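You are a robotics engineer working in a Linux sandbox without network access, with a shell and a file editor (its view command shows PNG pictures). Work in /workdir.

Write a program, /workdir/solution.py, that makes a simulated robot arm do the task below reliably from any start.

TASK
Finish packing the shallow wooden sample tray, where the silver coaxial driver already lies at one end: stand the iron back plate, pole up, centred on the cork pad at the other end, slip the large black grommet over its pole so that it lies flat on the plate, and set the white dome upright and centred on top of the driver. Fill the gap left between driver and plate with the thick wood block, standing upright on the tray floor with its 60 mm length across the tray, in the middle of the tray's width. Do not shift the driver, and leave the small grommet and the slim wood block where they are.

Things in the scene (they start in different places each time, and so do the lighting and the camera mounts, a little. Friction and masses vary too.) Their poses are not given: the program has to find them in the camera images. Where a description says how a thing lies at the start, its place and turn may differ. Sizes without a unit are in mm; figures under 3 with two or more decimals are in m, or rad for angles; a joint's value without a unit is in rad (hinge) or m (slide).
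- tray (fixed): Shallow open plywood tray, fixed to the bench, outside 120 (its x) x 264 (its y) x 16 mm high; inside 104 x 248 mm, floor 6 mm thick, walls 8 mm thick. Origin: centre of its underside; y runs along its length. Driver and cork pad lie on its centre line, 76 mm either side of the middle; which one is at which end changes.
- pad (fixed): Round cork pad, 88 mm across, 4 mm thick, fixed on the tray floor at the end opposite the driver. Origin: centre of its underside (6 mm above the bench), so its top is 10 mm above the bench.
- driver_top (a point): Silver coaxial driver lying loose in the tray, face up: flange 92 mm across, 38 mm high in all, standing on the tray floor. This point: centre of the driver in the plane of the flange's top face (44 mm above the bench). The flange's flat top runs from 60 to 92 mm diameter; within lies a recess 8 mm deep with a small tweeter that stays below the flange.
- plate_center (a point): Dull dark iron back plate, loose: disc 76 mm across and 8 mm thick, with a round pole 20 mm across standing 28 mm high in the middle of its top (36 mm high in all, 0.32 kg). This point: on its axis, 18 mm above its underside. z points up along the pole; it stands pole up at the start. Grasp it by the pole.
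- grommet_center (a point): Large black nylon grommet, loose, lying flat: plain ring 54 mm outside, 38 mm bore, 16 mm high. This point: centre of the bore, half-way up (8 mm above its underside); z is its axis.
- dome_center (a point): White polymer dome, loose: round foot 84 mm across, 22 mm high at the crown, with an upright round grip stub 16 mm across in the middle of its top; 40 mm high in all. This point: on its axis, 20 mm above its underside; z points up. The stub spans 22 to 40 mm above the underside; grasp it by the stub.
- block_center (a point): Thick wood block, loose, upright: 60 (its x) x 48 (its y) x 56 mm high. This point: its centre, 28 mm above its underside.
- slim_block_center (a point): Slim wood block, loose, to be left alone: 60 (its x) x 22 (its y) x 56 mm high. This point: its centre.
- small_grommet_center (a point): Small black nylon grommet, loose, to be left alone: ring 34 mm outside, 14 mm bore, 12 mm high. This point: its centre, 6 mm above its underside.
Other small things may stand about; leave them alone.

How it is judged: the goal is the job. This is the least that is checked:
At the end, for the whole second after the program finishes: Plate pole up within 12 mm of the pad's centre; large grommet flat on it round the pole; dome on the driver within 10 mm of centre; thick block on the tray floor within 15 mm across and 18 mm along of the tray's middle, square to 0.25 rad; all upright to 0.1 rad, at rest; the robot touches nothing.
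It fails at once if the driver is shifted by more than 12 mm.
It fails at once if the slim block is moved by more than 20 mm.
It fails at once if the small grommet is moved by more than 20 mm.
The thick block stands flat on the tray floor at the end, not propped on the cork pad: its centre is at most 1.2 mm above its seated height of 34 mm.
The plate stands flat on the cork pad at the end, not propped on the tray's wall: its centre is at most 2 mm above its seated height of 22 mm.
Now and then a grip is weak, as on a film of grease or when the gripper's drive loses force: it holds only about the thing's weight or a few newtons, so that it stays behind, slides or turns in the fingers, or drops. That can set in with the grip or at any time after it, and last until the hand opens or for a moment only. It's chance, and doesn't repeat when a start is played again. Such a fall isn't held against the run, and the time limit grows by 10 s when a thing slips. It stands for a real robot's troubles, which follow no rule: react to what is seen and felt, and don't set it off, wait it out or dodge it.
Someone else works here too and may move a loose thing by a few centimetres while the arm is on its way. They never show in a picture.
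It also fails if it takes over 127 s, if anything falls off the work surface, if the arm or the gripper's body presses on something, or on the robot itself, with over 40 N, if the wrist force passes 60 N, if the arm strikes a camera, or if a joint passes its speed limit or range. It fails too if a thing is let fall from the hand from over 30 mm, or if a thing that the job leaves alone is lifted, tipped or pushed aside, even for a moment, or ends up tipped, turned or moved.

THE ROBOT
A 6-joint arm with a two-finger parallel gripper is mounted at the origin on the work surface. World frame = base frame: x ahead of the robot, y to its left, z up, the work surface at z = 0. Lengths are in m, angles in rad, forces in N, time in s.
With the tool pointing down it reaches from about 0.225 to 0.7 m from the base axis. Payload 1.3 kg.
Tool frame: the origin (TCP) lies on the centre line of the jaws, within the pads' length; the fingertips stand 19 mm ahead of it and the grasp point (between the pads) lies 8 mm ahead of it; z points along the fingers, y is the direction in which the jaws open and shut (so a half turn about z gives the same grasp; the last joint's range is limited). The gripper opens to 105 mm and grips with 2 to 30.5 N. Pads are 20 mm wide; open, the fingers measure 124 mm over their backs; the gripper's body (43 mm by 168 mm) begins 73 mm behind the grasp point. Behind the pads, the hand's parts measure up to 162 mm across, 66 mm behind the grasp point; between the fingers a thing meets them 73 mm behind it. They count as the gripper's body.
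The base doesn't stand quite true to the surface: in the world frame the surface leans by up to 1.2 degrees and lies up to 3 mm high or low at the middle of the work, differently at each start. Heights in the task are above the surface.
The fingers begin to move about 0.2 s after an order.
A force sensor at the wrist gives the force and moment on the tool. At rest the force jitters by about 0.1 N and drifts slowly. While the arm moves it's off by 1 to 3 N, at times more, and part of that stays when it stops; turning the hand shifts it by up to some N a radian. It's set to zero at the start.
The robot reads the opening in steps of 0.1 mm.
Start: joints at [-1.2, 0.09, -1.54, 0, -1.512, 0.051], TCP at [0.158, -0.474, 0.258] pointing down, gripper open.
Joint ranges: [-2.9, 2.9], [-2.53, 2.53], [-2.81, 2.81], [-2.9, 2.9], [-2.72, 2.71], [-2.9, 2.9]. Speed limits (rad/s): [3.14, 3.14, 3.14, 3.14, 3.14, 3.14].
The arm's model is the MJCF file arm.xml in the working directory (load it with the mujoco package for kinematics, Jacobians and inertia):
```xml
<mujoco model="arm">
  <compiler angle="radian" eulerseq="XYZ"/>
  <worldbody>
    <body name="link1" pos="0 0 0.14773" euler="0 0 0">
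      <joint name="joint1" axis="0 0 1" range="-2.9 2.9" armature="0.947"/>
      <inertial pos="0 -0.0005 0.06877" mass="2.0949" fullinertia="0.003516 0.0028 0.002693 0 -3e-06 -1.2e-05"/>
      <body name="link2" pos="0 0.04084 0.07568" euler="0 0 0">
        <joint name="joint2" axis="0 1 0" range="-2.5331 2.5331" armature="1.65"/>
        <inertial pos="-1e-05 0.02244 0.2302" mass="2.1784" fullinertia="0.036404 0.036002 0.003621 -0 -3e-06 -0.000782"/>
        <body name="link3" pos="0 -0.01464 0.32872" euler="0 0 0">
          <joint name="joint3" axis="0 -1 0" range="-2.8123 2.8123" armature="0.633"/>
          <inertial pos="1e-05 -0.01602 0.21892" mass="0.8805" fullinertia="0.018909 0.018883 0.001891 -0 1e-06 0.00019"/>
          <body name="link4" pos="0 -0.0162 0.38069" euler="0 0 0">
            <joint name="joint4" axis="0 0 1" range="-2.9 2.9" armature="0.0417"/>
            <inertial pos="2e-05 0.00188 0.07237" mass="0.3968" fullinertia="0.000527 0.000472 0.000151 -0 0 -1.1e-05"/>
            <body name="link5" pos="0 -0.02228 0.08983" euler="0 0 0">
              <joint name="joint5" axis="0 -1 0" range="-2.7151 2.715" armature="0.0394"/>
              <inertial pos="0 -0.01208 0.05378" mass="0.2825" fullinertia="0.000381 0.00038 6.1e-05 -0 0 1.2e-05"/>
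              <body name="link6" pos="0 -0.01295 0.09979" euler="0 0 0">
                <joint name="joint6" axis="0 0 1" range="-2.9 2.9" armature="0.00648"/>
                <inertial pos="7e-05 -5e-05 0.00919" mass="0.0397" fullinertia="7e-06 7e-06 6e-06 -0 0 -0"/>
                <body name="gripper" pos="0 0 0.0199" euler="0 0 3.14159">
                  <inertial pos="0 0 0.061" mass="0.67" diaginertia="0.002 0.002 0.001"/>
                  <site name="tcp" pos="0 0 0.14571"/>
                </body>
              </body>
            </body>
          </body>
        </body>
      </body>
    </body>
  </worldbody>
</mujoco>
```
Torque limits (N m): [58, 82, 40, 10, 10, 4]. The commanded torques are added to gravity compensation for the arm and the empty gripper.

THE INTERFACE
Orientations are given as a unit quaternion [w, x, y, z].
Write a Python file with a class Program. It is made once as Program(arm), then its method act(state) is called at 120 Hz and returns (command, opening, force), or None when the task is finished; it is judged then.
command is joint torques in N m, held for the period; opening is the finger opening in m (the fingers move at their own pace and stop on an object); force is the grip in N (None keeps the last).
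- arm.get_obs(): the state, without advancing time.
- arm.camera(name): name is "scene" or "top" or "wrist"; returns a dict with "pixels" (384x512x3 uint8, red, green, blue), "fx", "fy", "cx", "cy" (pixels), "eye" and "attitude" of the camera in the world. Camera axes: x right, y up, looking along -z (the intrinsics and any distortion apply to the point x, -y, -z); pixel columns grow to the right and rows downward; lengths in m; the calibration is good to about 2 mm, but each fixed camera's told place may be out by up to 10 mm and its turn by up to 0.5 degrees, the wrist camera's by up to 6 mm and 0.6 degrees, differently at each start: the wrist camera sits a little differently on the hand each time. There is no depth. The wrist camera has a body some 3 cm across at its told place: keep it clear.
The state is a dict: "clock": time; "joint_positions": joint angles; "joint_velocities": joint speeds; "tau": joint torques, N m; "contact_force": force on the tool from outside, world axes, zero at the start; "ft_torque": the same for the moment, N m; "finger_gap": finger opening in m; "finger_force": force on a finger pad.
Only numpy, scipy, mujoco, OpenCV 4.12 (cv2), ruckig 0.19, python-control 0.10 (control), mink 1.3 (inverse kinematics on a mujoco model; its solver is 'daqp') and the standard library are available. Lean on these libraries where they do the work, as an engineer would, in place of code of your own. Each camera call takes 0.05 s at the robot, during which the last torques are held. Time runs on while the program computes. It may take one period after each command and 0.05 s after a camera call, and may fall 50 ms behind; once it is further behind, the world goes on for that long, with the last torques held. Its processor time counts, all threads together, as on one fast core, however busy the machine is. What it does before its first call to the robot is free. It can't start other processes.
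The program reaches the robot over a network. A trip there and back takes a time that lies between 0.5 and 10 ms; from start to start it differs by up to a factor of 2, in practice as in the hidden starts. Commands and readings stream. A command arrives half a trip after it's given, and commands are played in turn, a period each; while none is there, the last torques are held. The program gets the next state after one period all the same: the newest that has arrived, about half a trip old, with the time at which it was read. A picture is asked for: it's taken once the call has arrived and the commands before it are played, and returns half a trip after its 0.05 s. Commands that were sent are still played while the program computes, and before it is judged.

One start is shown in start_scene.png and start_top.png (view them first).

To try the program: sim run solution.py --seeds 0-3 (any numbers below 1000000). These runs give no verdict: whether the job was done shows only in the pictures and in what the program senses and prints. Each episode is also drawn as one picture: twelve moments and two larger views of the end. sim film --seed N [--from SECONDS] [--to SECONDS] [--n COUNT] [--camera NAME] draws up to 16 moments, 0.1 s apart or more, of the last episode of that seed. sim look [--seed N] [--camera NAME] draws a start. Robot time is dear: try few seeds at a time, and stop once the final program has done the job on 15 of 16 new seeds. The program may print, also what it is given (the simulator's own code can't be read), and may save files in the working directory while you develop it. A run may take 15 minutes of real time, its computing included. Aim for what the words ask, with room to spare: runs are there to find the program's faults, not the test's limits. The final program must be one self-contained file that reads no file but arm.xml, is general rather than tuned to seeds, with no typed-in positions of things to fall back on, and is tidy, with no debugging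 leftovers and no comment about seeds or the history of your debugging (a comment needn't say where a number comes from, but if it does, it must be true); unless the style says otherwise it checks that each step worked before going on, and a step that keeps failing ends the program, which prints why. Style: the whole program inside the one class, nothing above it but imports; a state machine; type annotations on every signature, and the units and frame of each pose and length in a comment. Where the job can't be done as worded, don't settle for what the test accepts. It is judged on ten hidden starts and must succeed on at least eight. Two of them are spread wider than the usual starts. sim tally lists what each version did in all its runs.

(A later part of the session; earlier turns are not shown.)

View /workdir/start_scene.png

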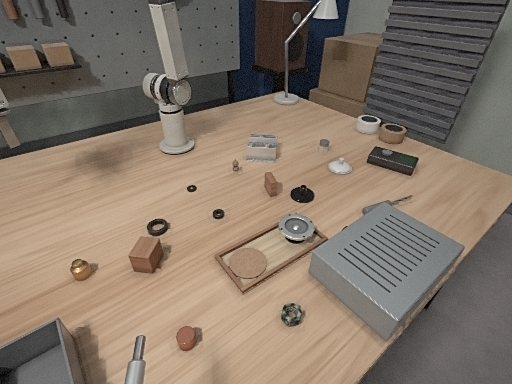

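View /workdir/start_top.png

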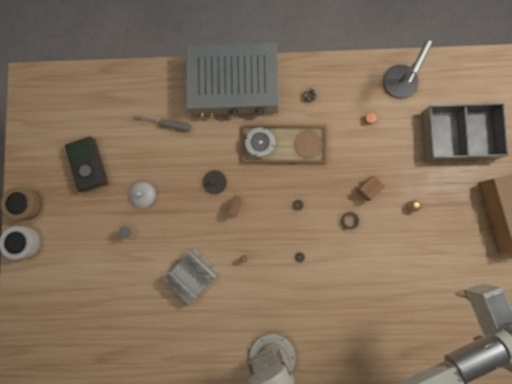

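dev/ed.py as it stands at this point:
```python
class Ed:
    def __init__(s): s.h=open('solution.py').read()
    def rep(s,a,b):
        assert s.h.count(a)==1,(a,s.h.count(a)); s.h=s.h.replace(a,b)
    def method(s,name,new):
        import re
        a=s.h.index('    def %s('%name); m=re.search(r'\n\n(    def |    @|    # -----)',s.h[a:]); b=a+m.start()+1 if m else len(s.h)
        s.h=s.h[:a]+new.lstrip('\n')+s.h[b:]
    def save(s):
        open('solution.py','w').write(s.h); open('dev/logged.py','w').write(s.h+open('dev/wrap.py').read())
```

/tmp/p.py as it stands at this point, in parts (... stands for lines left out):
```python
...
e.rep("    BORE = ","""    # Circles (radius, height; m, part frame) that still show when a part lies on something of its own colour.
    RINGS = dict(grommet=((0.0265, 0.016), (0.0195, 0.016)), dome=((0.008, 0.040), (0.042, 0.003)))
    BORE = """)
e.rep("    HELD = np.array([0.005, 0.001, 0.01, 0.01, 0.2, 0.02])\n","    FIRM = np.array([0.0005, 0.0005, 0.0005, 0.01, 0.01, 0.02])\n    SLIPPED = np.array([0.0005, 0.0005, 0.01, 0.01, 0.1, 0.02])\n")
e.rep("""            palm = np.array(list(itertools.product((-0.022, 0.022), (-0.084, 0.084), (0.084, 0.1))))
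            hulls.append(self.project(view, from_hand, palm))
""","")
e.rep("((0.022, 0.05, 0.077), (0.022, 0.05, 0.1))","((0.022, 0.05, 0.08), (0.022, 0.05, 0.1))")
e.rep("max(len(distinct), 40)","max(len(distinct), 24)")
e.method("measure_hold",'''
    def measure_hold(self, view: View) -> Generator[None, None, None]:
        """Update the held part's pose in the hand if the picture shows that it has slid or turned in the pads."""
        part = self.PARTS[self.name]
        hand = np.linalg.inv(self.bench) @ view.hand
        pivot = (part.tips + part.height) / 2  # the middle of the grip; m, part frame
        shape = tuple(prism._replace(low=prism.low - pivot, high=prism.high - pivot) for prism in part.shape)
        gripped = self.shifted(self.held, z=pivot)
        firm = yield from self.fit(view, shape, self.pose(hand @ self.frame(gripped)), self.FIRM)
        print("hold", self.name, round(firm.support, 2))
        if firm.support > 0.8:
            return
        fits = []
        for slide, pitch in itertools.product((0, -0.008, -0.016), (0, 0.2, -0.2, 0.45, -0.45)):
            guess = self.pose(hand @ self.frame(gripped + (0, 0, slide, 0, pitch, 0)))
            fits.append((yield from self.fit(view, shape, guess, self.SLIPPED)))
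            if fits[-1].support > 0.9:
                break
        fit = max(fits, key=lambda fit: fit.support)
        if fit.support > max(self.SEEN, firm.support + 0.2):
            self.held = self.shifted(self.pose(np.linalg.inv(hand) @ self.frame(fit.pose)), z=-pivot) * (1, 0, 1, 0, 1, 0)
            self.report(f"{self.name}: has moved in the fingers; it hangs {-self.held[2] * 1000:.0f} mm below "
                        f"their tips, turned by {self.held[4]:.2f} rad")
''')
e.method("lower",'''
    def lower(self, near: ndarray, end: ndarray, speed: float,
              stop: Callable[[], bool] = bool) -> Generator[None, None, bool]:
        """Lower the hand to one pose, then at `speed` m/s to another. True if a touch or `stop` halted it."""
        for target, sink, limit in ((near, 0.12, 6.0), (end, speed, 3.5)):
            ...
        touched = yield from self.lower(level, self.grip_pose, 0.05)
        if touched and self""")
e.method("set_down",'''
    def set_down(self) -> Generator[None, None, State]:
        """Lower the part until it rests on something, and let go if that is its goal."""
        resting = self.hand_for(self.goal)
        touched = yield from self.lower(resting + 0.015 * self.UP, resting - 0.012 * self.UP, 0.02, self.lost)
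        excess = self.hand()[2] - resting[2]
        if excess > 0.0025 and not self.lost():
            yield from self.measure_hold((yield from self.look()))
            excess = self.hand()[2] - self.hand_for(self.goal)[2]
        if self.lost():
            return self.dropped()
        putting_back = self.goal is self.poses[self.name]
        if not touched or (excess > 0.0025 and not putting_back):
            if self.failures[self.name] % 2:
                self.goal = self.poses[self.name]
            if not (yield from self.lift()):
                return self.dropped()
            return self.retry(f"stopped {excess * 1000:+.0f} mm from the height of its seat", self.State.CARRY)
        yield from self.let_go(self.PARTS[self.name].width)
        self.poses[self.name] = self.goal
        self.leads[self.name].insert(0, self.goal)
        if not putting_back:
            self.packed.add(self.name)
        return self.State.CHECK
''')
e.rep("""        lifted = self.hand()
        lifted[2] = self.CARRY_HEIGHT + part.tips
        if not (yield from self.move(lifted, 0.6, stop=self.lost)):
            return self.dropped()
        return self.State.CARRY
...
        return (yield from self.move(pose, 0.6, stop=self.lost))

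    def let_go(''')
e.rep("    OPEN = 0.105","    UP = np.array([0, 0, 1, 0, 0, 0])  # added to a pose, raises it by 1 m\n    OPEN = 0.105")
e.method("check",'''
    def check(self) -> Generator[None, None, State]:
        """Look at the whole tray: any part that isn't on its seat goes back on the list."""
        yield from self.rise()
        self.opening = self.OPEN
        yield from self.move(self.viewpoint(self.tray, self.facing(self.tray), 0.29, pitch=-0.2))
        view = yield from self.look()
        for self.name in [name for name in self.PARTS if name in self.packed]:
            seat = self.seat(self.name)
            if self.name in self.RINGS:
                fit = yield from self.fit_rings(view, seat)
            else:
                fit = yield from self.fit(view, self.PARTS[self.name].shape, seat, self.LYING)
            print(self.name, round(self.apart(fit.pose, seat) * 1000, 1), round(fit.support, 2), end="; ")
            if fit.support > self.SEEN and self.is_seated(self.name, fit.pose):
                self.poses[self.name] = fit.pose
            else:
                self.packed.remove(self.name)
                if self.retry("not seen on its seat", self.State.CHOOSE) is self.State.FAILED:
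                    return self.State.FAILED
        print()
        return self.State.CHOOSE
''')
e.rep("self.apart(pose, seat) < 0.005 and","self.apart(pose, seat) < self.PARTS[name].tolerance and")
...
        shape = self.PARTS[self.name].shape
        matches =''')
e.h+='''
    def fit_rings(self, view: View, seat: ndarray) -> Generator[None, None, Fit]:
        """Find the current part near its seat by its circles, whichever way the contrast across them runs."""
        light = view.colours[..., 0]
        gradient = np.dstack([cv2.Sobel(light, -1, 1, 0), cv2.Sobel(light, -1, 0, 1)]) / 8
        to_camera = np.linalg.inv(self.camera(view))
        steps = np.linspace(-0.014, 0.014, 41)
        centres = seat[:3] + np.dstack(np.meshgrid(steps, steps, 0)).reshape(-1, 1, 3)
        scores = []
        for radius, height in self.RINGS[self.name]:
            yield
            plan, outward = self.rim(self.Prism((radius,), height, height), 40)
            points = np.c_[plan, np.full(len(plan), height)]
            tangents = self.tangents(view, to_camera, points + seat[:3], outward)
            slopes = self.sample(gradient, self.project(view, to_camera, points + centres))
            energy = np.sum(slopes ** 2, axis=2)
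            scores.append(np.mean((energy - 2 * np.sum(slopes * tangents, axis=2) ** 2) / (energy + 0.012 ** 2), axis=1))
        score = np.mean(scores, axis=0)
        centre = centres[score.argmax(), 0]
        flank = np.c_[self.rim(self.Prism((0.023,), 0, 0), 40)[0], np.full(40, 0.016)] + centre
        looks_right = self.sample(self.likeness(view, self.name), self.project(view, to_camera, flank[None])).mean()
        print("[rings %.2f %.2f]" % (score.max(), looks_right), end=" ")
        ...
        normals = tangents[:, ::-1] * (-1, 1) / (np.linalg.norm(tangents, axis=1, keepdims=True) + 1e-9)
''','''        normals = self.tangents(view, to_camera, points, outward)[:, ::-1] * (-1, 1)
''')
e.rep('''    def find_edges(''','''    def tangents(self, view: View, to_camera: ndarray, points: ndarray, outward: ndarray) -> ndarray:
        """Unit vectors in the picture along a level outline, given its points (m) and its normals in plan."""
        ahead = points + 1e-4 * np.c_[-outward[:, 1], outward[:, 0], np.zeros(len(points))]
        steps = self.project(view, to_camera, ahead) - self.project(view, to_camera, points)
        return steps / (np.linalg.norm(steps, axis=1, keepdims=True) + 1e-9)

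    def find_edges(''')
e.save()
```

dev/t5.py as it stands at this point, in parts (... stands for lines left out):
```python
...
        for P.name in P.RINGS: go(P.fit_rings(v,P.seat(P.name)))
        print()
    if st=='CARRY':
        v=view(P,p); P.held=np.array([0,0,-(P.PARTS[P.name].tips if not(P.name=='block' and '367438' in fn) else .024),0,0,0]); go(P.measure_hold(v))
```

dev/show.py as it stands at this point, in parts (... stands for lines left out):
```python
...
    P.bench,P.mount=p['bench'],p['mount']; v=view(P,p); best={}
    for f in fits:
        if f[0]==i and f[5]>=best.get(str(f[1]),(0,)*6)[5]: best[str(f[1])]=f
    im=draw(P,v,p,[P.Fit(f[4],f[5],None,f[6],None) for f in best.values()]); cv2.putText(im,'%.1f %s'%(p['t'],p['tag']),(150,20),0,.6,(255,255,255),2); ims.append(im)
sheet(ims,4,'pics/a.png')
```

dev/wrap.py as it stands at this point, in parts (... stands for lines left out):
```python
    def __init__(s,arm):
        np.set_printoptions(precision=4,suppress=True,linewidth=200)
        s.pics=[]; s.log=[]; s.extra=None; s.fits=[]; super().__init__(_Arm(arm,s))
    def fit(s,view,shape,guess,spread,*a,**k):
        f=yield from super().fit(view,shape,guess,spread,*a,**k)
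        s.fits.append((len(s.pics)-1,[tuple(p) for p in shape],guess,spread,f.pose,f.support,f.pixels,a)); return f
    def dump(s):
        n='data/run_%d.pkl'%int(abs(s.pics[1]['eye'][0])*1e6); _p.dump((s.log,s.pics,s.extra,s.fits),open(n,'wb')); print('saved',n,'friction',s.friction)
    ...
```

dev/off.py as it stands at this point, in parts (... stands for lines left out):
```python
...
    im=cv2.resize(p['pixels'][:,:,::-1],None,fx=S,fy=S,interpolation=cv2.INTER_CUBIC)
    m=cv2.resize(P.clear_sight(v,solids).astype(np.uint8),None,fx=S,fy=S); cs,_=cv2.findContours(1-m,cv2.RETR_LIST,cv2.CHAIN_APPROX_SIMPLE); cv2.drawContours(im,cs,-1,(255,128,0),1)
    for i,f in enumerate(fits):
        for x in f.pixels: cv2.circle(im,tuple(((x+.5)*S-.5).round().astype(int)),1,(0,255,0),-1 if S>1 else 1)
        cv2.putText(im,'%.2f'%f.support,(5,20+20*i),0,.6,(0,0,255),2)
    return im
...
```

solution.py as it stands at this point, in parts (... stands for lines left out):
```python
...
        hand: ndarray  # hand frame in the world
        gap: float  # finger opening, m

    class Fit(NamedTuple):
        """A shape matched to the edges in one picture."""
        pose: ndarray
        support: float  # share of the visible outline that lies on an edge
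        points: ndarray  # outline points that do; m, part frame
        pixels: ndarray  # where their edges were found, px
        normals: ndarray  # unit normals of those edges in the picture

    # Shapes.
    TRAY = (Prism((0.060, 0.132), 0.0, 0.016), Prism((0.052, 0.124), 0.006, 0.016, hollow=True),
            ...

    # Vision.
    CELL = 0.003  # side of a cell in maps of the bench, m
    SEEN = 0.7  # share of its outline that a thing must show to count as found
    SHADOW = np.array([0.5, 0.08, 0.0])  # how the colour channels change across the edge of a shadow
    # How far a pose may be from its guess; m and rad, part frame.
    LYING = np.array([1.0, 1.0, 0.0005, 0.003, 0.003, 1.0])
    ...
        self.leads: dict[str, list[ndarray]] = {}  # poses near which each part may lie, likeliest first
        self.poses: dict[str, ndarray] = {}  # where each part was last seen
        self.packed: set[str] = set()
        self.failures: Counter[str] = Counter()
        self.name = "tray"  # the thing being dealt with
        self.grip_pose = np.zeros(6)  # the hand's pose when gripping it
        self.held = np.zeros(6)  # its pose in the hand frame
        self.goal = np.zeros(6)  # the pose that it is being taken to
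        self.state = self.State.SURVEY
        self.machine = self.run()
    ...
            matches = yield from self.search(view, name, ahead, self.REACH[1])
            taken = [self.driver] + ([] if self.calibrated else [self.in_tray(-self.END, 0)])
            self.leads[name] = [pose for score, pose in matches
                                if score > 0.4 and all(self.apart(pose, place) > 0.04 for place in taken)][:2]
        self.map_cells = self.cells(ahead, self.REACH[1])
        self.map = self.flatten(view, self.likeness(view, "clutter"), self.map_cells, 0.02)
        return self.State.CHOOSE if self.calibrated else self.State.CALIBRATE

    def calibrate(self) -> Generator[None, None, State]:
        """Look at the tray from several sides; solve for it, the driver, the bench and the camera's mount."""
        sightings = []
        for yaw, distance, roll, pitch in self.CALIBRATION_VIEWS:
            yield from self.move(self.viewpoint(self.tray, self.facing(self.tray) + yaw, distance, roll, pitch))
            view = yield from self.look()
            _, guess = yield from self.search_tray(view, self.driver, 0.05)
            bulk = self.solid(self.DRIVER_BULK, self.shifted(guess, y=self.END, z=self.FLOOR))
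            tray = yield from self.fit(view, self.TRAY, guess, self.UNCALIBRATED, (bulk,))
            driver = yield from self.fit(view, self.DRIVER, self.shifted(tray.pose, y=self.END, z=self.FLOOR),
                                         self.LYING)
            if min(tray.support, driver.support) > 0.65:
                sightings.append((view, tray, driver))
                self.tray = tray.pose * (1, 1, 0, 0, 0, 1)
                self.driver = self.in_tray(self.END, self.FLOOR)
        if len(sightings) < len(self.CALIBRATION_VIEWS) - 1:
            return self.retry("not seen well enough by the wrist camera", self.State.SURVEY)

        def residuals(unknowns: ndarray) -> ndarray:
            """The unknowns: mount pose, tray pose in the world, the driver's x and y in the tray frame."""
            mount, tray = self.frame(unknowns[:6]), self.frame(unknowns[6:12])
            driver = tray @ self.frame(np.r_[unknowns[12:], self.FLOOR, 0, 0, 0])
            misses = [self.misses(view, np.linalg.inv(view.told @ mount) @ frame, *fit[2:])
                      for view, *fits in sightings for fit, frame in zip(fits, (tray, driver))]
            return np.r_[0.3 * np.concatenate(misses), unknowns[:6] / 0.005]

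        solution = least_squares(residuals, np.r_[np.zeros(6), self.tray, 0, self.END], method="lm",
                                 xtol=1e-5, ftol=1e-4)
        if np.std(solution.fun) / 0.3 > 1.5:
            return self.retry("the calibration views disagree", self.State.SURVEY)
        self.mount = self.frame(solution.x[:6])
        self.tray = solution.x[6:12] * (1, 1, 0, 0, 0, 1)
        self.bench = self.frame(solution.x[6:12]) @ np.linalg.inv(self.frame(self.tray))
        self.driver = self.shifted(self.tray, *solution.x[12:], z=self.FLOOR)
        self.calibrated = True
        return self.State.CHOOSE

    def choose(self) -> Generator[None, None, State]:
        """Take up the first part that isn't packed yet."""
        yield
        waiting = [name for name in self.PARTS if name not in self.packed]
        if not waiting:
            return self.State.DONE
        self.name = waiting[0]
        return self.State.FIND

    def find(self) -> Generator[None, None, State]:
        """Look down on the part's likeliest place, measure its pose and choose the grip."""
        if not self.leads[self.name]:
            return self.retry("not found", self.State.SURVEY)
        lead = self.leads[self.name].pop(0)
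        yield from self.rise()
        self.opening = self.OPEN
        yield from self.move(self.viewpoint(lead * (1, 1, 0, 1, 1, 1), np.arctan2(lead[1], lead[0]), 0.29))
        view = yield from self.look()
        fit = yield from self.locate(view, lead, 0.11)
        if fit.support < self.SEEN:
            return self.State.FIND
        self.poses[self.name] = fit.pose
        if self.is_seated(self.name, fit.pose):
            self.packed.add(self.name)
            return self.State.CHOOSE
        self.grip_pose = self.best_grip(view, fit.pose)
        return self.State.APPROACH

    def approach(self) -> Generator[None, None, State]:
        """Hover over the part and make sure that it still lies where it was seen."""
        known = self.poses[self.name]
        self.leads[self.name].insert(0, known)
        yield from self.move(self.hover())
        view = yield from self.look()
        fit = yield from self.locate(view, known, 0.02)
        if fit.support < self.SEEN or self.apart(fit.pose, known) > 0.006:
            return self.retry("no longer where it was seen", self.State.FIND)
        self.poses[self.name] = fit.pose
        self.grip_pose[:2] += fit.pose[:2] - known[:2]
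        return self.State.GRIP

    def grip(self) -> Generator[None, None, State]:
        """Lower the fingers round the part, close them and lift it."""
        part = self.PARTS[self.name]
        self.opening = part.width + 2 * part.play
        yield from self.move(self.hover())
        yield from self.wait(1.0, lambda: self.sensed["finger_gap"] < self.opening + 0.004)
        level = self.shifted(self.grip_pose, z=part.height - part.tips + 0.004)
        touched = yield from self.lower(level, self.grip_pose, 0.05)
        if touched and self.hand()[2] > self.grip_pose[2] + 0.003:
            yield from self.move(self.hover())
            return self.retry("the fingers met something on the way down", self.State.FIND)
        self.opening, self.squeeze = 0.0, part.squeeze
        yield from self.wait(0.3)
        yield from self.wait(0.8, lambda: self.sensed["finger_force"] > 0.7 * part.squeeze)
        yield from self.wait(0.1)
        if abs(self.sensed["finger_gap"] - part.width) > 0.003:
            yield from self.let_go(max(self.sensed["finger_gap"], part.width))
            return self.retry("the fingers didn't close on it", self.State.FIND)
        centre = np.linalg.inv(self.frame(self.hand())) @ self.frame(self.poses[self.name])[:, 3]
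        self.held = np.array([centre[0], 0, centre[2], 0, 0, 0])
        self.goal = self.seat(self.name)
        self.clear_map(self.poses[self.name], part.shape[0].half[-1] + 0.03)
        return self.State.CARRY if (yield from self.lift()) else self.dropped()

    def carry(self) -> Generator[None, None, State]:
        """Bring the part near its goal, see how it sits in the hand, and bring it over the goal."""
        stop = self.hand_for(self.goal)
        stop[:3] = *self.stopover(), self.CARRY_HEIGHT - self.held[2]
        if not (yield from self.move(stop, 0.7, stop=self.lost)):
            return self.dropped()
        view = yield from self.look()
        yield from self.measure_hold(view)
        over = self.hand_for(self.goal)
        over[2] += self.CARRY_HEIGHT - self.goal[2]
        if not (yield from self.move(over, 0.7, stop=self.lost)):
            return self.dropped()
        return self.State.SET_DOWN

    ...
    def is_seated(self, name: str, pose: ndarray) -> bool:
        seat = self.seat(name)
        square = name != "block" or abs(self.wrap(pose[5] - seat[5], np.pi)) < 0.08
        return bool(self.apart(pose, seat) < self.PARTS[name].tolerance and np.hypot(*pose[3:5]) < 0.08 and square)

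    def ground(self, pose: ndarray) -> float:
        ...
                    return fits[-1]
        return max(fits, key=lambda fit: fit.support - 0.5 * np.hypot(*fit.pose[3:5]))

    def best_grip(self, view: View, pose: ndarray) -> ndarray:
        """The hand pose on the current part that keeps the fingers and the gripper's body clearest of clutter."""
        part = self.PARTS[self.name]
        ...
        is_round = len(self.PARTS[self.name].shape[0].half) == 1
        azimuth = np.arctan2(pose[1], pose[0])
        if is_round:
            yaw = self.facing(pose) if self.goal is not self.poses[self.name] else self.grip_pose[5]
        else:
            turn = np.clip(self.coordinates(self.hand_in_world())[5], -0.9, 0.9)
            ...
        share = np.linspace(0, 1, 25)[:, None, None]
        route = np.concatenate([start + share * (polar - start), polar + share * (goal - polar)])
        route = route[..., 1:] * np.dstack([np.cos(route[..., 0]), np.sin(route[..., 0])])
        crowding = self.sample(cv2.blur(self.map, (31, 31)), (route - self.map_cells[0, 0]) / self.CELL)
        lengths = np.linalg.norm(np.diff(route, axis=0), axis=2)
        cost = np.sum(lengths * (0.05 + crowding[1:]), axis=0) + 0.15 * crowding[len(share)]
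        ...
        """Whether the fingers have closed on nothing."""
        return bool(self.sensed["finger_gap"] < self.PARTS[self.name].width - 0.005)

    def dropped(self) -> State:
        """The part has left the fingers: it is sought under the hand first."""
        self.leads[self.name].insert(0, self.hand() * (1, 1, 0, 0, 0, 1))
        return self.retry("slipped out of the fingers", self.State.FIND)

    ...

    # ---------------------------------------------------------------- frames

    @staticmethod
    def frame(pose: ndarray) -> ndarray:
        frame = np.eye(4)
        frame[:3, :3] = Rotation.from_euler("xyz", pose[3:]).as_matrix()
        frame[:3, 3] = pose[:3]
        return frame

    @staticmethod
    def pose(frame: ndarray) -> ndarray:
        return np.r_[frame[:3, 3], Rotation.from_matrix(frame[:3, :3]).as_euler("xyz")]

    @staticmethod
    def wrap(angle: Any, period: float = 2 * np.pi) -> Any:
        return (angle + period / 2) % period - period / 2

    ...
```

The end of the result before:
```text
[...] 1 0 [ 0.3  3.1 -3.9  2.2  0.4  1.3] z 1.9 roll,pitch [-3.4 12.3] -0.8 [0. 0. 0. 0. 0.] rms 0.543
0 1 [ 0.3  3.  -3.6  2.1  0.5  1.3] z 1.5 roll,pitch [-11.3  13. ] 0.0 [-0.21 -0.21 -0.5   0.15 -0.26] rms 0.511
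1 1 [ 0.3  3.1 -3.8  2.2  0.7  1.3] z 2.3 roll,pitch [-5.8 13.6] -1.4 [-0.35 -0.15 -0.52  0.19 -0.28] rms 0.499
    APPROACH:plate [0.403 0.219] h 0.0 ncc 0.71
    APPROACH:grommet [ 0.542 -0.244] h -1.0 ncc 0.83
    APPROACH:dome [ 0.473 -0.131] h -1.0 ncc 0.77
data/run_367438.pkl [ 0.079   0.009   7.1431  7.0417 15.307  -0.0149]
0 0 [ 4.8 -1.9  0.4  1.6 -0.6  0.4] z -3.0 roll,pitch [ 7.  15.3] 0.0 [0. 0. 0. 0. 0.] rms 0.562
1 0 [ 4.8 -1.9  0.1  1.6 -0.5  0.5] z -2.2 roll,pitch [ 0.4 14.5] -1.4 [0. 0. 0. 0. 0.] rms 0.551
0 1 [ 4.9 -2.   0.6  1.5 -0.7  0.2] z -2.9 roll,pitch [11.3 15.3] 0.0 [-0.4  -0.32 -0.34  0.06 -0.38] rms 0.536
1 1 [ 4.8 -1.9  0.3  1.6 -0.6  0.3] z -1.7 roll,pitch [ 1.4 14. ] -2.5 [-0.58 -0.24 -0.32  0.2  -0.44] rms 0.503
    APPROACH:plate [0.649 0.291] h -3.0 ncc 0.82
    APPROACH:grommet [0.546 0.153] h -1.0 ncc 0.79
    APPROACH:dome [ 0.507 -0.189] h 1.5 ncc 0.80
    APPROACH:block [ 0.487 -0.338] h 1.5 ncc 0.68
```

```bash
cd /workdir; cat > /tmp/p.py <<'E'
import sys; sys.path.insert(0,'dev')
from ed import Ed
e=Ed()
e.rep('''    class Fit(NamedTuple):
        """A shape matched to the edges in one picture."""
        pose: ndarray
        support: float  # share of the visible outline that lies on an edge
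        points: ndarray  # outline points that do; m, part frame
        pixels: ndarray  # where their edges were found, px
        normals: ndarray  # unit normals of those edges in the picture
''','''    class Edges(NamedTuple):
        """The edges found along one prism's outline in one picture."""
        points: ndarray  # outline points that have a distinct edge; m, part frame
        pixels: ndarray  # where each edge was found, px
        normals: ndarray  # its unit normal in the picture
        sought: int  # how many points were visible, with or without an edge

    class Fit(NamedTuple):
        """A shape matched to pictures."""
        pose: ndarray
        support: float  # how well the pictures bear it out, from 0 to 1
        edges: tuple[Program.Edges, ...] = ()
''')
e.method("find_edges",'''
    def find_edges(self, view: View, sight: ndarray, prism: Prism, to_camera: ndarray, window: int,
                   shadows: bool) -> Edges:
        """Seek a prism's outline within `window` px of where it should be.

        The colour contrast across the outline is learnt from the picture, as a linear discriminant.
        With `shadows`, it is made blind to the shadow that a thing casts beside itself.
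        """
        plan, outward = self.rim(prism)
        eye = np.linalg.inv(to_camera)[:2, 3]
        side_shows = np.sum((eye - plan) * outward, axis=1) > 0
        points = np.c_[plan, np.where(side_shows, prism.low, prism.high)]
        pixels = self.project(view, to_camera, points)
        normals = self.tangents(view, to_camera, points, outward)[:, ::-1] * (-1, 1)
        steps = np.arange(-window - 4, window + 5)
        lines = pixels[:, None] + steps[:, None] * normals[:, None]
        visible = self.sample(sight, lines)[:, np.abs(steps) <= 4].min(axis=1) > 0.9
        if visible.sum() < 8:
            return self.Edges(points[:0], pixels[:0], normals[:0], 0)
        points, pixels, normals, lines = points[visible], pixels[visible], normals[visible], lines[visible]
        profiles = self.sample(view.colours, lines)
        inner, outer = (profiles[:, (sign * steps >= 2) & (sign * steps <= 5)].mean(axis=1) for sign in (-1, 1))
        change = np.median(inner - outer, axis=0)
        scatter = np.cov((inner - outer).T) + np.diag(self.NOISE ** 2)
        scatter += np.outer(self.SHADOW, self.SHADOW) if shadows else np.diag(self.MIRRORING ** 2)
        contrast = np.linalg.solve(scatter, change)
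        signal = profiles @ contrast / (change @ contrast + 1e-9)
        response = cv2.filter2D(signal, -1, np.array([[0.2, 0.4, 0.4, 0, -0.4, -0.4, -0.2]]))[:, 3:-3]
        steps = steps[3:-3]
        peak = 1 + np.argmax((response * (1 - 0.3 * (steps / window) ** 2))[:, 1:-1], axis=1)
        before, at, after = (response[np.arange(len(peak)), peak + shift] for shift in (-1, 0, 1))
        offset = steps[peak] + np.clip((after - before) / np.maximum(2 * (2 * at - before - after), 1e-6), -1, 1)
        distinct = (at > 0.35) & (at * np.sqrt(change @ contrast) > 1.0)
        pixels = pixels + offset[:, None] * normals
        return self.Edges(points[distinct], pixels[distinct], normals[distinct], len(points))
''')
e.method("misses",'''
    def misses(self, view: View, to_camera: ndarray, edges: Edges) -> ndarray:
        """How far each outline point lies off its edge, px."""
        return np.sum((self.project(view, to_camera, edges.points) - edges.pixels) * edges.normals, axis=1)
''')
e.method("fit",'''
    def fit(self, views: list[View], shape: tuple[Prism, ...], guess: ndarray, spread: ndarray,
            hidden: tuple[ndarray, ...] = (), in_hand: bool = False) -> Generator[None, None, Fit]:
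        """Match a shape to the edges in pictures, leaving out what the `hidden` solids (m, bench frame) cover.

        `spread` (m, rad; part frame) says how far `guess` may be out.
        """
        outlines = [(view, self.clear_sight(view, hidden), np.linalg.inv(self.camera(view)) @ self.frame(guess))
                    for view in views]
        outlines = [(*outline, prism) for outline in outlines for prism in shape]

        def misses(shift: ndarray) -> ndarray:
            moved = self.frame(shift)
            return np.concatenate([self.misses(view, start @ moved, edges)
                                   for (view, _, start, _), edges in zip(outlines, found)])

        def residuals(shift: ndarray) -> ndarray:
            off = misses(shift)
            return np.r_[off / (1 + (4 * off / window) ** 2) ** 0.25 / self.EDGE_ERROR, shift / spread]

        best = np.zeros(6)
        for window in (9, 6, 4, 3):
            yield
            found = tuple(self.find_edges(view, sight, prism, start @ self.frame(best), window, not in_hand)
                          for view, sight, start, prism in outlines)
            if sum(len(edges.points) for edges in found) < 12:
                return self.Fit(guess, 0.0)
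            best = least_squares(residuals, best, x_scale=[1, 1, 1, 20, 20, 20], method="lm", max_nfev=40,
                                 xtol=1e-3, ftol=1e-3).x
        close = np.abs(misses(best)) < (2.2 if in_hand else 1.5)
        support = close.sum() / max(sum(edges.sought for edges in found), 24)
        return self.Fit(self.pose(self.frame(guess) @ self.frame(best)), float(support), found)
''')
e.rep("    SEEN = 0.7  # share of its outline that a thing must show to count as found\n","""    SEEN = 0.65  # the support that a fit needs for the thing to count as found
    EDGE_ERROR = 3.3  # the error allowed for one edge point, wide because neighbours err together, px
    NOISE = np.array([0.04, 0.02, 0.005])  # of the colour channels
    MIRRORING = np.array([0.0, 0.2, 0.0])  # what the bench, mirrored in a part's side, does to them
""")
e.rep("how the colour channels change across","how they change across")
e.rep("    FIRM = np.array([0.0005, 0.0005, 0.0005, 0.01, 0.01, 0.02])\n    SLIPPED = np.array([0.0005, 0.0005, 0.01, 0.01, 0.1, 0.02])\n","    FIRM = np.array([0.0005, 0.0005, 0.001, 0.01, 0.01, 0.02])\n    SLIPPED = np.array([0.001, 0.0005, 0.01, 0.01, 0.1, 0.02])\n")
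e.method("calibrate",'''
    def calibrate(self) -> Generator[None, None, State]:
        """Look at the tray from several sides; solve for it, the driver, the bench and the camera's mount."""
        sightings = []
        for yaw, distance, roll, pitch in self.CALIBRATION_VIEWS:
            yield from self.move(self.viewpoint(self.tray, self.facing(self.tray) + yaw, distance, roll, pitch))
            view = yield from self.look()
            _, guess = yield from self.search_tray(view, self.driver, 0.05)
            bulk = self.solid(self.DRIVER_BULK, self.shifted(guess, y=self.END, z=self.FLOOR))
            tray = yield from self.fit([view], self.TRAY, guess, self.UNCALIBRATED, (bulk,))
            guess = self.shifted(tray.pose, y=self.END, z=self.FLOOR)
            driver = yield from self.fit([view], self.DRIVER, guess, self.LYING)
            if min(tray.support, driver.support) > self.SEEN:
                sightings.append((view, tray.edges + driver.edges))
                self.tray = tray.pose * self.FLAT
                self.driver = self.in_tray(self.END, self.FLOOR)
        if len(sightings) < len(self.CALIBRATION_VIEWS) - 1:
            return self.retry("not seen well enough by the wrist camera", self.State.SURVEY)

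        def residuals(unknowns: ndarray) -> ndarray:
            """Unknowns: mount pose, tray pose in the world, driver in the tray frame (m), each outline's bias (px)."""
            mount, tray = self.frame(unknowns[:6]), self.frame(unknowns[6:12])
            driver = tray @ self.frame(np.r_[unknowns[12:15], 0, 0, 0])
            frames = [tray] * len(self.TRAY) + [driver] * len(self.DRIVER)
            misses = []
            for view, outlines in sightings:
                to_camera = np.linalg.inv(view.told @ mount)
                misses += [self.misses(view, to_camera @ frame, edges) + bias
                           for frame, edges, bias in zip(frames, outlines, unknowns[15:])]
            off = np.concatenate(misses)
            return np.r_[off / (1 + off ** 2) ** 0.25 / self.EDGE_ERROR, unknowns[:6] / 0.005, unknowns[15:]]

        start = np.r_[np.zeros(6), self.tray, 0, self.END, self.FLOOR, np.zeros(len(self.TRAY + self.DRIVER))]
        solution = least_squares(residuals, start, method="lm", xtol=1e-5, ftol=1e-4)
        if np.std(solution.fun) * self.EDGE_ERROR > 1.0:
            return self.retry("the calibration views disagree", self.State.SURVEY)
        self.mount = self.frame(solution.x[:6])
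        self.tray = solution.x[6:12] * self.FLAT
        self.bench = self.frame(solution.x[6:12]) @ np.linalg.inv(self.frame(self.tray))
        self.driver = self.shifted(self.tray, *solution.x[12:14], z=self.FLOOR)
        self.calibrated = True
        return self.State.CHOOSE
''')
e.rep("    OPEN = 0.105","    FLAT = np.array([1, 1, 0, 0, 0, 1])  # multiplied into a pose, lays it flat on the bench\n    OPEN = 0.105")
e.rep("self.hand() * (1, 1, 0, 0, 0, 1)","self.hand() * self.FLAT")
e.rep('''all(self.apart(pose, place) > 0.04 for place in taken)][:2]
''','''all(self.apart(pose, place) > 0.04 for place in taken)][:2]
            if name in self.handled:
                self.leads[name].append(self.seat(name))
''')
e.method("find",'''
    def find(self) -> Generator[None, None, State]:
        """Look straight down on the part's likeliest place, measure its pose and choose the grip."""
        if not self.leads[self.name]:
            return self.retry("not found", self.State.SURVEY)
        lead = self.leads[self.name].pop(0)
        yield from self.rise()
        self.opening = self.OPEN
        for _ in range(2):
            azimuth = np.arctan2(lead[1], lead[0])
            yield from self.move(self.viewpoint(lead * self.FLAT, azimuth, 0.29, pitch=-0.16))
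            self.overhead = yield from self.look()
            fit = yield from self.locate(self.overhead, lead)
            centred, lead = self.apart(fit.pose, lead) < 0.03, fit.pose
            if centred or fit.support < 0.4:
                break
        if self.name == "block" and self.name in self.handled and (yield from self.has_toppled(fit)):
            self.report("block: it has toppled onto its side, and this program can't stand it up")
            return self.State.FAILED
        if fit.support < self.SEEN:
            return self.State.FIND
        self.poses[self.name] = fit.pose
        if self.is_seated(self.name, fit.pose):
            self.packed.add(self.name)
            return self.State.CHOOSE
        self.grip_pose = self.best_grip(np.r_[fit.pose[:3], 0, 0, fit.pose[5]])
        return self.State.APPROACH
''')
e.method("approach",'''
    def approach(self) -> Generator[None, None, State]:
        """Hover over the part; make sure that it is still there and, if it may have fallen, see how it leans."""
        known = self.poses[self.name]
        self.leads[self.name].insert(0, known)
        yield from self.move(self.hover())
        view = yield from self.look()
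        fit = yield from self.fit_lying(view, known)
        if self.name in self.handled and (fit.support < 0.8 or self.apart(fit.pose, known) > 0.002
                                          or self.lean(known) > 0.08):
            leaning = yield from self.fit_leaning([self.overhead, view], known)
            if leaning.support > self.SEEN and self.lean(leaning.pose) > 0.08:
                self.poses[self.name] = leaning.pose
                self.grip_pose = self.best_grip(leaning.pose)
                return self.State.GRIP
        if fit.support < 0.5 or self.apart(fit.pose, known) > 0.005:
            return self.retry("no longer where it was seen", self.State.FIND)
        return self.State.GRIP
''')
e.method("grip",'''
    def grip(self) -> Generator[None, None, State]:
        """Lower the fingers round the part, close them and lift it."""
        part, pose = self.PARTS[self.name], self.poses[self.name]
        self.opening = part.width + 2 * part.play
        yield from self.move(self.hover())
        yield from self.wait(1.0, lambda: self.sensed["finger_gap"] < self.opening + 0.004)
        self.handled.add(self.name)
        overlap = part.height - part.tips
        if (yield from self.lower(self.shifted(self.grip_pose, z=overlap + 0.004), self.grip_pose, 0.05)):
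            if self.hand()[2] - self.grip_pose[2] > overlap - 0.008:
                yield from self.move(self.hover())
                return self.retry("the fingers met something on the way down", self.State.FIND)
            yield from self.move(self.shifted(self.hand(), z=0.002))
        self.opening, self.squeeze = 0.0, part.squeeze
        yield from self.wait(0.3)
        yield from self.wait(0.8, lambda: not self.weak())
        yield from self.wait(0.1)
        if abs(self.sensed["finger_gap"] - part.width) > 0.003:
            yield from self.let_go()
            return self.retry("the fingers didn't close on it", self.State.FIND)
        start = self.hand()
        x, _, z, _ = np.linalg.inv(self.frame(start)) @ self.frame(pose)[:, 3]
        self.gripped = self.held = np.array([x, 0, z, 0, 0, 0])
        self.goal, self.second_try = self.seat(self.name), False
        self.clear_map(pose, part.shape[0].half[-1] + 0.03)
        if (yield from self.lift(lambda: self.lost() or self.weak())):
            return self.State.CARRY
        yield from self.move(self.hand())
        yield from self.wait(0.15)
        if self.lost():
            return self.dropped()
        yield from self.lower(self.hand(), start, 0.06, self.lost)
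        yield from self.let_go()
        return self.retry("the grip went weak, so it was put down again", self.State.FIND)
''')
e.method("set_down",'''
    def set_down(self) -> Generator[None, None, State]:
        """Lower the part until it rests on something, and let go unless that is well above its goal.

        A weak grip lets the part slide up the fingers unfelt, so the descent also ends a little
        below the height at which the part must be down even in its first grip.
        """
        resting = self.hand_for(self.goal)
        deepest = resting + (self.held[2] - self.gripped[2] - 0.004) * self.UP
        yield from self.lower(resting + 0.015 * self.UP, deepest, 0.02, self.lost)
        if self.lost():
            return self.dropped()
        excess = self.hand()[2] - resting[2]
        if excess > 0.005 and not self.putting_back():
            if self.second_try:
                self.goal = self.poses[self.name]
            self.second_try = True
            if not (yield from self.lift(self.lost)):
                return self.dropped()
            return self.retry(f"came to rest {excess * 1000:.0f} mm above its seat", self.State.CARRY)
        yield from self.let_go()
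        self.leads[self.name].insert(0, self.goal)
        if not self.putting_back():
            self.poses[self.name] = self.goal
            self.packed.add(self.name)
        return self.State.CHECK
''')
e.method("check",'''
    def check(self) -> Generator[None, None, State]:
        """Look at the whole tray: any part that isn't on its seat goes back on the list."""
        yield from self.rise()
        self.opening = self.OPEN
        yield from self.move(self.viewpoint(self.tray, self.facing(self.tray), 0.29, pitch=-0.16))
        view = yield from self.look()
        for name in [name for name in self.PARTS if name in self.packed]:
            self.name, seat = name, self.seat(name)
            fit = yield from self.fit_lying(view, seat)
            print(self.name, round(self.apart(fit.pose, seat) * 1000, 1), round(fit.support, 2), end="; ")
            if fit.support > self.SEEN:
                self.poses[name] = fit.pose
            if fit.support <= self.SEEN or not self.is_seated(name, fit.pose):
                self.packed.remove(name)
                self.leads[name].insert(0, self.poses[name])
                if self.retry("not seen on its seat", self.State.CHOOSE) is self.State.FAILED:
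                    return self.State.FAILED
        print()
        return self.State.CHOOSE
''')
e.rep("np.hypot(*pose[3:5]) < 0.08 and square","self.lean(pose) < 0.08 and square")
e.method("locate",'''
    def locate(self, view: View, near: ndarray) -> Generator[None, None, Fit]:
        """The best fit of the current part near a pose: lying flat or, if it may have fallen, leaning."""
        matches = yield from self.search(view, self.name, np.r_[near[:2], self.ground(near), 0, 0, 0], 0.11)
        guesses = [pose for score, pose in matches[:2] if score > 0.35] + [near]
        if self.apart(near, self.seat(self.name)) < 0.05:
            guesses.insert(0, self.seat(self.name))
        fits = []
        for guess in guesses:
            fits.append((yield from self.fit_lying(view, guess)))
            if fits[-1].support > 0.8:
                return fits[-1]
        if self.name in self.handled:
            for guess in guesses[:2]:
                fits.append((yield from self.fit_leaning([view], guess)))
        return max(fits, key=lambda fit: fit.support - 0.3 * self.lean(fit.pose))

    def fit_lying(self, view: View, near: ndarray) -> Generator[None, None, Fit]:
        """Fit the current part, lying flat on whatever is under a pose."""
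        guess = np.r_[near[:2], self.ground(near), 0, 0, near[5]]
        if self.name in self.RINGS and self.apart(guess, self.seat(self.name)) < 0.02:
            return (yield from self.fit_rings(view, guess))
        return (yield from self.fit([view], self.PARTS[self.name].shape, guess, self.LYING))

    def fit_leaning(self, views: list[View], near: ndarray) -> Generator[None, None, Fit]:
        """Fit the current part, propped up on one side near a pose."""
        shape, fits = self.PARTS[self.name].shape, []
        middle = self.shifted(near, z=shape[0].high / 2)
        for roll, pitch in ((0.22, 0), (-0.22, 0), (0, 0.22), (0, -0.22)):
            guess = np.r_[middle[:2], self.ground(near) + 0.006 + shape[0].high / 2, roll, pitch, near[5]]
            fits.append((yield from self.fit(views, shape, self.shifted(guess, z=-shape[0].high / 2), self.LEANING)))
        return max(fits, key=lambda fit: fit.support if self.lean(fit.pose) < 0.6 else -1.0)

    def has_toppled(self, upright: Fit) -> Generator[None, None, bool]:
        """Whether the block in the overhead picture fits much better lying on a side or an end than upright."""
        for prism, turn in itertools.product(self.TOPPLED, (0, np.pi / 2)):
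            guess = np.r_[upright.pose[:2], self.ground(upright.pose), 0, 0, upright.pose[5] + turn]
            fit = yield from self.fit([self.overhead], (prism,), guess, self.LYING)
            if fit.support > max(0.85, upright.support + 0.15):
                return True
        return False
''')
e.rep("    BORE = ","    TOPPLED = (Prism((0.028, 0.030), 0.0, 0.048), Prism((0.024, 0.028), 0.0, 0.060))  # the block on a side, an end\n    BORE = ")
e.rep('''    def best_grip(self, view: View, pose: ndarray) -> ndarray:''','''    def best_grip(self, pose: ndarray) -> ndarray:''')
e.rep('''        part = self.PARTS[self.name]
        own =''','''        part, view = self.PARTS[self.name], self.overhead
        own =''')
e.rep("self.facing(pose) if self.goal is not self.poses[self.name] else self.grip_pose[5]","self.grip_pose[5] if self.putting_back() else self.facing(pose)")
e.method("measure_hold",'''
    def measure_hold(self, view: View) -> Generator[None, None, None]:
        """Work out the held part's pose in the hand: as it was gripped, or slid and turned between the pads."""
        part = self.PARTS[self.name]
        hand = np.linalg.inv(self.bench) @ view.hand
        pivot = (part.height - self.gripped[2]) / 2  # the middle of the grip; m, part frame
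        shape = tuple(prism._replace(low=prism.low - pivot, high=prism.high - pivot) for prism in part.shape)
        centre = self.shifted(self.gripped, z=pivot)
        firm = yield from self.fit([view], shape, self.pose(hand @ self.frame(centre)), self.FIRM, in_hand=True)
        print("hold", self.name, round(firm.support, 2))
        self.held = self.gripped
        if firm.support > 0.7:
            return
        fits = []
        for slide, pitch in itertools.product((0, -0.008, -0.016), (0, 0.2, -0.2, 0.45, -0.45)):
            guess = self.pose(hand @ self.frame(centre + (0, 0, slide, 0, pitch, 0)))
            fits.append((yield from self.fit([view], shape, guess, self.SLIPPED, in_hand=True)))
            if fits[-1].support > 0.9:
                break
        fit = max(fits, key=lambda fit: fit.support)
        if fit.support > max(0.8, firm.support + 0.25):
            seen = self.pose(np.linalg.inv(hand) @ self.frame(fit.pose)) * (1, 0, 1, 0, 1, 0)
            self.held = self.shifted(seen, z=-pivot)
            self.report(f"{self.name}: has slid {(centre[2] - seen[2]) * 1000:.0f} mm "
                        f"and turned {seen[4]:.2f} rad in the fingers")
''')
e.method("lift",'''
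    def lift(self, stop: Callable[[], bool]) -> Generator[None, None, bool]:
        """Raise the held part straight up to carrying height; False if `stop` ended the move early."""
        pose = self.hand()
        pose[2] = max(self.CARRY_HEIGHT - self.held[2], pose[2] + 0.03)
        return (yield from self.move(pose, 0.6, stop=stop))
''')
e.method("let_go",'''
    def let_go(self) -> Generator[None, None, None]:
        """Open the fingers just clear of the part."""
        part = self.PARTS[self.name]
        self.opening = min(max(self.sensed["finger_gap"], part.width) + 2 * part.play, self.OPEN)
        yield from self.wait(1.5, lambda: self.sensed["finger_gap"] > self.opening - 0.002)
''')
e.rep('''    def dropped(self)''','''    def weak(self) -> bool:
        """Whether the pads press much less than they were told to."""
        return bool(self.sensed["finger_force"] < 0.6 * self.squeeze)

    def putting_back(self) -> bool:
        """Whether the held part is on its way back to where it was picked up."""
        return self.goal is self.poses[self.name]

    def dropped(self)''')
e.rep('''    @staticmethod
    def apart(''','''    @staticmethod
    def lean(pose: ndarray) -> float:
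        """How far a pose is from upright, rad."""
        return float(np.hypot(pose[3], pose[4]))

    @staticmethod
    def apart(''')
e.rep('''        self.failures: Counter''','''        self.handled: set[str] = set()  # parts that the fingers have been at, which may no longer lie flat
        self.failures: Counter''')
e.rep('''        self.held = np.zeros(6)  # its pose in the hand frame
''','''        self.gripped = np.zeros(6)  # its pose in the hand frame when the fingers closed
        self.held = np.zeros(6)  # its pose in the hand frame now
        self.second_try = False  # whether setting it down has already failed in this grip
''')
e.rep('''        self.grip_pose = np.zeros(6)''','''        self.overhead: Program.View | None = None  # the picture of it from straight above
        self.grip_pose = np.zeros(6)''')
a=e.h.index("        flank = np.c_")
e.h=e.h[:a]+'''        support = min(float(score.max()) / 0.8, 1.0)
        if self.name == "dome":  # the bare driver has circles too, but then its recess shows
            recess = yield from self.fit([view], self.DRIVER[1:], self.driver, self.FIRM)
            print("[recess %.2f]" % recess.support, end=" ")
            support *= recess.support < 0.8
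        return self.Fit(np.r_[centre, near[3:]], support)
'''
e.rep('''    def fit_rings(self, view: View, seat: ndarray) -> Generator[None, None, Fit]:
        """Find the current part near its seat by''','''    def fit_rings(self, view: View, near: ndarray) -> Generator[None, None, Fit]:
        """Find the current part near a pose by''')
e.rep("centres = seat[:3]","centres = near[:3]"); e.rep("points + seat[:3]","points + near[:3]")
e.rep("crowding = self.sample(cv2.blur(self.map, (31, 31)),","danger = cv2.blur(cv2.dilate(cv2.blur(self.map, (5, 5)), np.ones((21, 21))), (15, 15))\n        crowding = self.sample(danger,")
e.save()
E
sed -i 's/def fit(s,view,shape,guess,spread/def fit(s,views,shape,guess,spread/; s/super().fit(view,/super().fit(views,/; s/f.pixels,a))/np.vstack([np.zeros((0,2))]+[e.pixels for e in f.edges[-len(shape):]]),a))/' dev/wrap.py
sed -i 's/P.Fit(f\[4\],f\[5\],None,f\[6\],None)/P.Fit(f[4],f[5],(P.Edges(None,f[6],None,0),))/' dev/show.py
sed -i 's/for x in f.pixels:/for x in np.vstack([np.zeros((0,2))]+[e.pixels for e in f.edges]):/' dev/off.py
python /tmp/p.py
cat > dev/t5.py <<'E'
from off import *
maps=[]
for fn in sys.argv[1:]:
  log,pics,ex,fits=pickle.load(open(fn,'rb')); P=prog('solution'); print(fn)
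  # replay the calibration
  it=iter(pics[2:7]); P.eye=np.eye(4); P.tray,P.driver=pics[2]['tray'],pics[2]['driver']
  def look(*a):
      yield; return view(P,next(it))
  def move(*a):
      yield
  P.look,P.move=look,move; t=time.time(); print(go(P.calibrate()),P.pose(P.bench)*1e3,P.pose(P.mount)*1e3,'%.2f s'%(time.time()-t))
  v=view(P,pics[1]); m=P.flatten(v,P.likeness(v,'clutter'),P.cells(np.array([.4,0]),.6),.02); maps+=[m*255,255*cv2.blur(cv2.dilate(cv2.blur(m, (5, 5)), np.ones((21, 21))), (15, 15))]
  for p in pics:
    P.poses['plate']=P.seat('plate'); st,P.name=p['tag'].split(':')
    if st=='CHECK':
        v=view(P,p); print(p['tag'],end=' ')
        for P.name in P.RINGS: f=go(P.fit_rings(v,P.seat(P.name))); print(P.name,round(f.support,2),round(P.apart(f.pose,P.seat(P.name))*1e3,1),end='; ')
        print()
    if st=='CARRY':
        v=view(P,p); P.gripped=np.array([0,0,-(P.PARTS[P.name].tips if not(P.name=='block' and '367438' in fn) else .024),0,0,0]); go(P.measure_hold(v))
sheet(maps,4,'pics/a.png')
E
python dev/t5.py data/run_357472.pkl data/run_349713.pkl data/run_359404.pkl data/run_363389.pkl data/run_367438.pkl
```

View /workdir/pics/a.png

```text
data/run_357472.pkl
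State.CHOOSE [ 0.0084 -0.0048  1.55   16.1724  1.9942 -0.024 ] [-0.6244 -3.1194 -2.3173  0.6771 -3.2761 -1.0485] 0.64 s
hold plate 0.69
   0.0 s  plate: has slid 3 mm and turned 0.08 rad in the fingers
CHECK:plate grommet 0.44 17.3; [recess 1.00] dome 0.0 14.2; 
hold grommet 0.45
   0.0 s  grommet: has slid 7 mm and turned 0.24 rad in the fingers
CHECK:grommet grommet 0.89 0.7; [recess 1.00] dome 0.0 14.2; 
hold dome 0.75
CHECK:dome grommet 0.85 0.7; [recess 0.00] dome 1.0 1.0; 
hold block 0.56
   0.0 s  block: has slid 4 mm and turned -0.01 rad in the fingers
CHECK:block grommet 0.94 0.7; [recess 0.00] dome 1.0 0.7; 
data/run_349713.pkl
State.CHOOSE [  0.2434   0.0106 -17.1782   3.5481 -27.821   -0.0168] [-0.1607  0.1954  2.2986  1.4376  2.8472  0.224 ] 0.56 s
hold plate 0.81
hold plate 0.65
hold plate 0.77
CHECK:plate grommet 0.36 15.5; [recess 1.00] dome 0.0 14.1; 
hold plate 0.81
hold plate 0.73
CHECK:plate grommet 0.63 13.8; [recess 1.00] dome 0.0 14.1; 
hold grommet 0.84
CHECK:grommet grommet 0.98 5.8; [recess 0.99] dome 0.0 14.1; 
hold dome 0.9
CHECK:dome grommet 0.92 5.6; [recess 0.00] dome 0.81 1.0; 
hold block 0.86
CHECK:block grommet 0.99 4.2; [recess 0.00] dome 0.79 1.0; 
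data/run_359404.pkl
State.CHOOSE [ 0.0006  0.0093 -1.6976 17.5587 -1.5361 -0.0172] [-1.2131  5.1775 -1.0433 -0.2773 -1.3808 -0.4141] 0.63 s
hold plate 0.3
CHECK:plate grommet 0.53 10.1; [recess 0.96] dome 0.0 14.8; 
hold grommet 0.37
CHECK:grommet grommet 0.94 1.4; [recess 0.97] dome 0.0 13.9; 
hold dome 0.72
hold dome 0.82
hold dome 0.58
CHECK:dome grommet 0.94 1.6; [recess 0.97] dome 0.0 14.8; 
hold dome 0.68
hold dome 0.82
CHECK:dome grommet 0.93 1.6; [recess 0.00] dome 0.91 1.4; 
hold block 0.58
hold block 0.84
hold block 0.11
   0.0 s  block: has slid 8 mm and turned 0.08 rad in the fingers
hold block 0.41
   0.0 s  block: has slid -3 mm and turned 0.08 rad in the fingers
hold block 0.17
   0.0 s  block: has slid -1 mm and turned 0.10 rad in the fingers
hold block 0.44
   0.0 s  block: has slid -1 mm and turned 0.10 rad in the fingers
hold block 0.44
   0.0 s  block: has slid -1 mm and turned 0.10 rad in the fingers
hold block 0.44
   0.0 s  block: has slid -2 mm and turned 0.12 rad in the fingers
data/run_363389.pkl
State.CHOOSE [ 0.0651 -0.007  11.0497 -5.6139 14.1203  0.0134] [ 0.219   3.0226 -3.6718  2.1206  0.857   0.9536] 0.61 s
hold plate 0.87
CHECK:plate grommet 0.48 10.4; [recess 1.00] dome 0.0 15.1; 
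hold grommet 0.48
   0.0 s  grommet: has slid 5 mm and turned -0.02 rad in the fingers
CHECK:grommet grommet 0.97 2.8; [recess 1.00] dome 0.0 15.1; 
hold dome 0.47
CHECK:dome grommet 0.98 2.8; [recess 0.00] dome 0.97 1.0; 
data/run_367438.pkl
State.CHOOSE [ 0.0821  0.0162  8.4559  2.284  15.7556 -0.025 ] [ 4.6478 -1.8902  0.1585  1.6406 -0.0752  0.4068] 0.64 s
hold plate 0.68
CHECK:plate grommet 0.42 13.1; [recess 1.00] dome 0.0 14.1; 
hold grommet 0.45
   0.0 s  grommet: has slid 4 mm and turned -0.04 rad in the fingers
CHECK:grommet grommet 0.95 2.8; [recess 1.00] dome 0.0 13.5; 
hold dome 0.35
CHECK:dome grommet 0.88 2.8; [recess 0.00] dome 0.84 1.4; 
hold block 1.0
CHECK:block grommet 0.89 2.2; [recess 0.00] dome 0.9 1.0; 
[ WARN:0@9.951] global loadsave.cpp:1063 imwrite_ Unsupported depth image for selected encoder is fallbacked to CV_8U.
```

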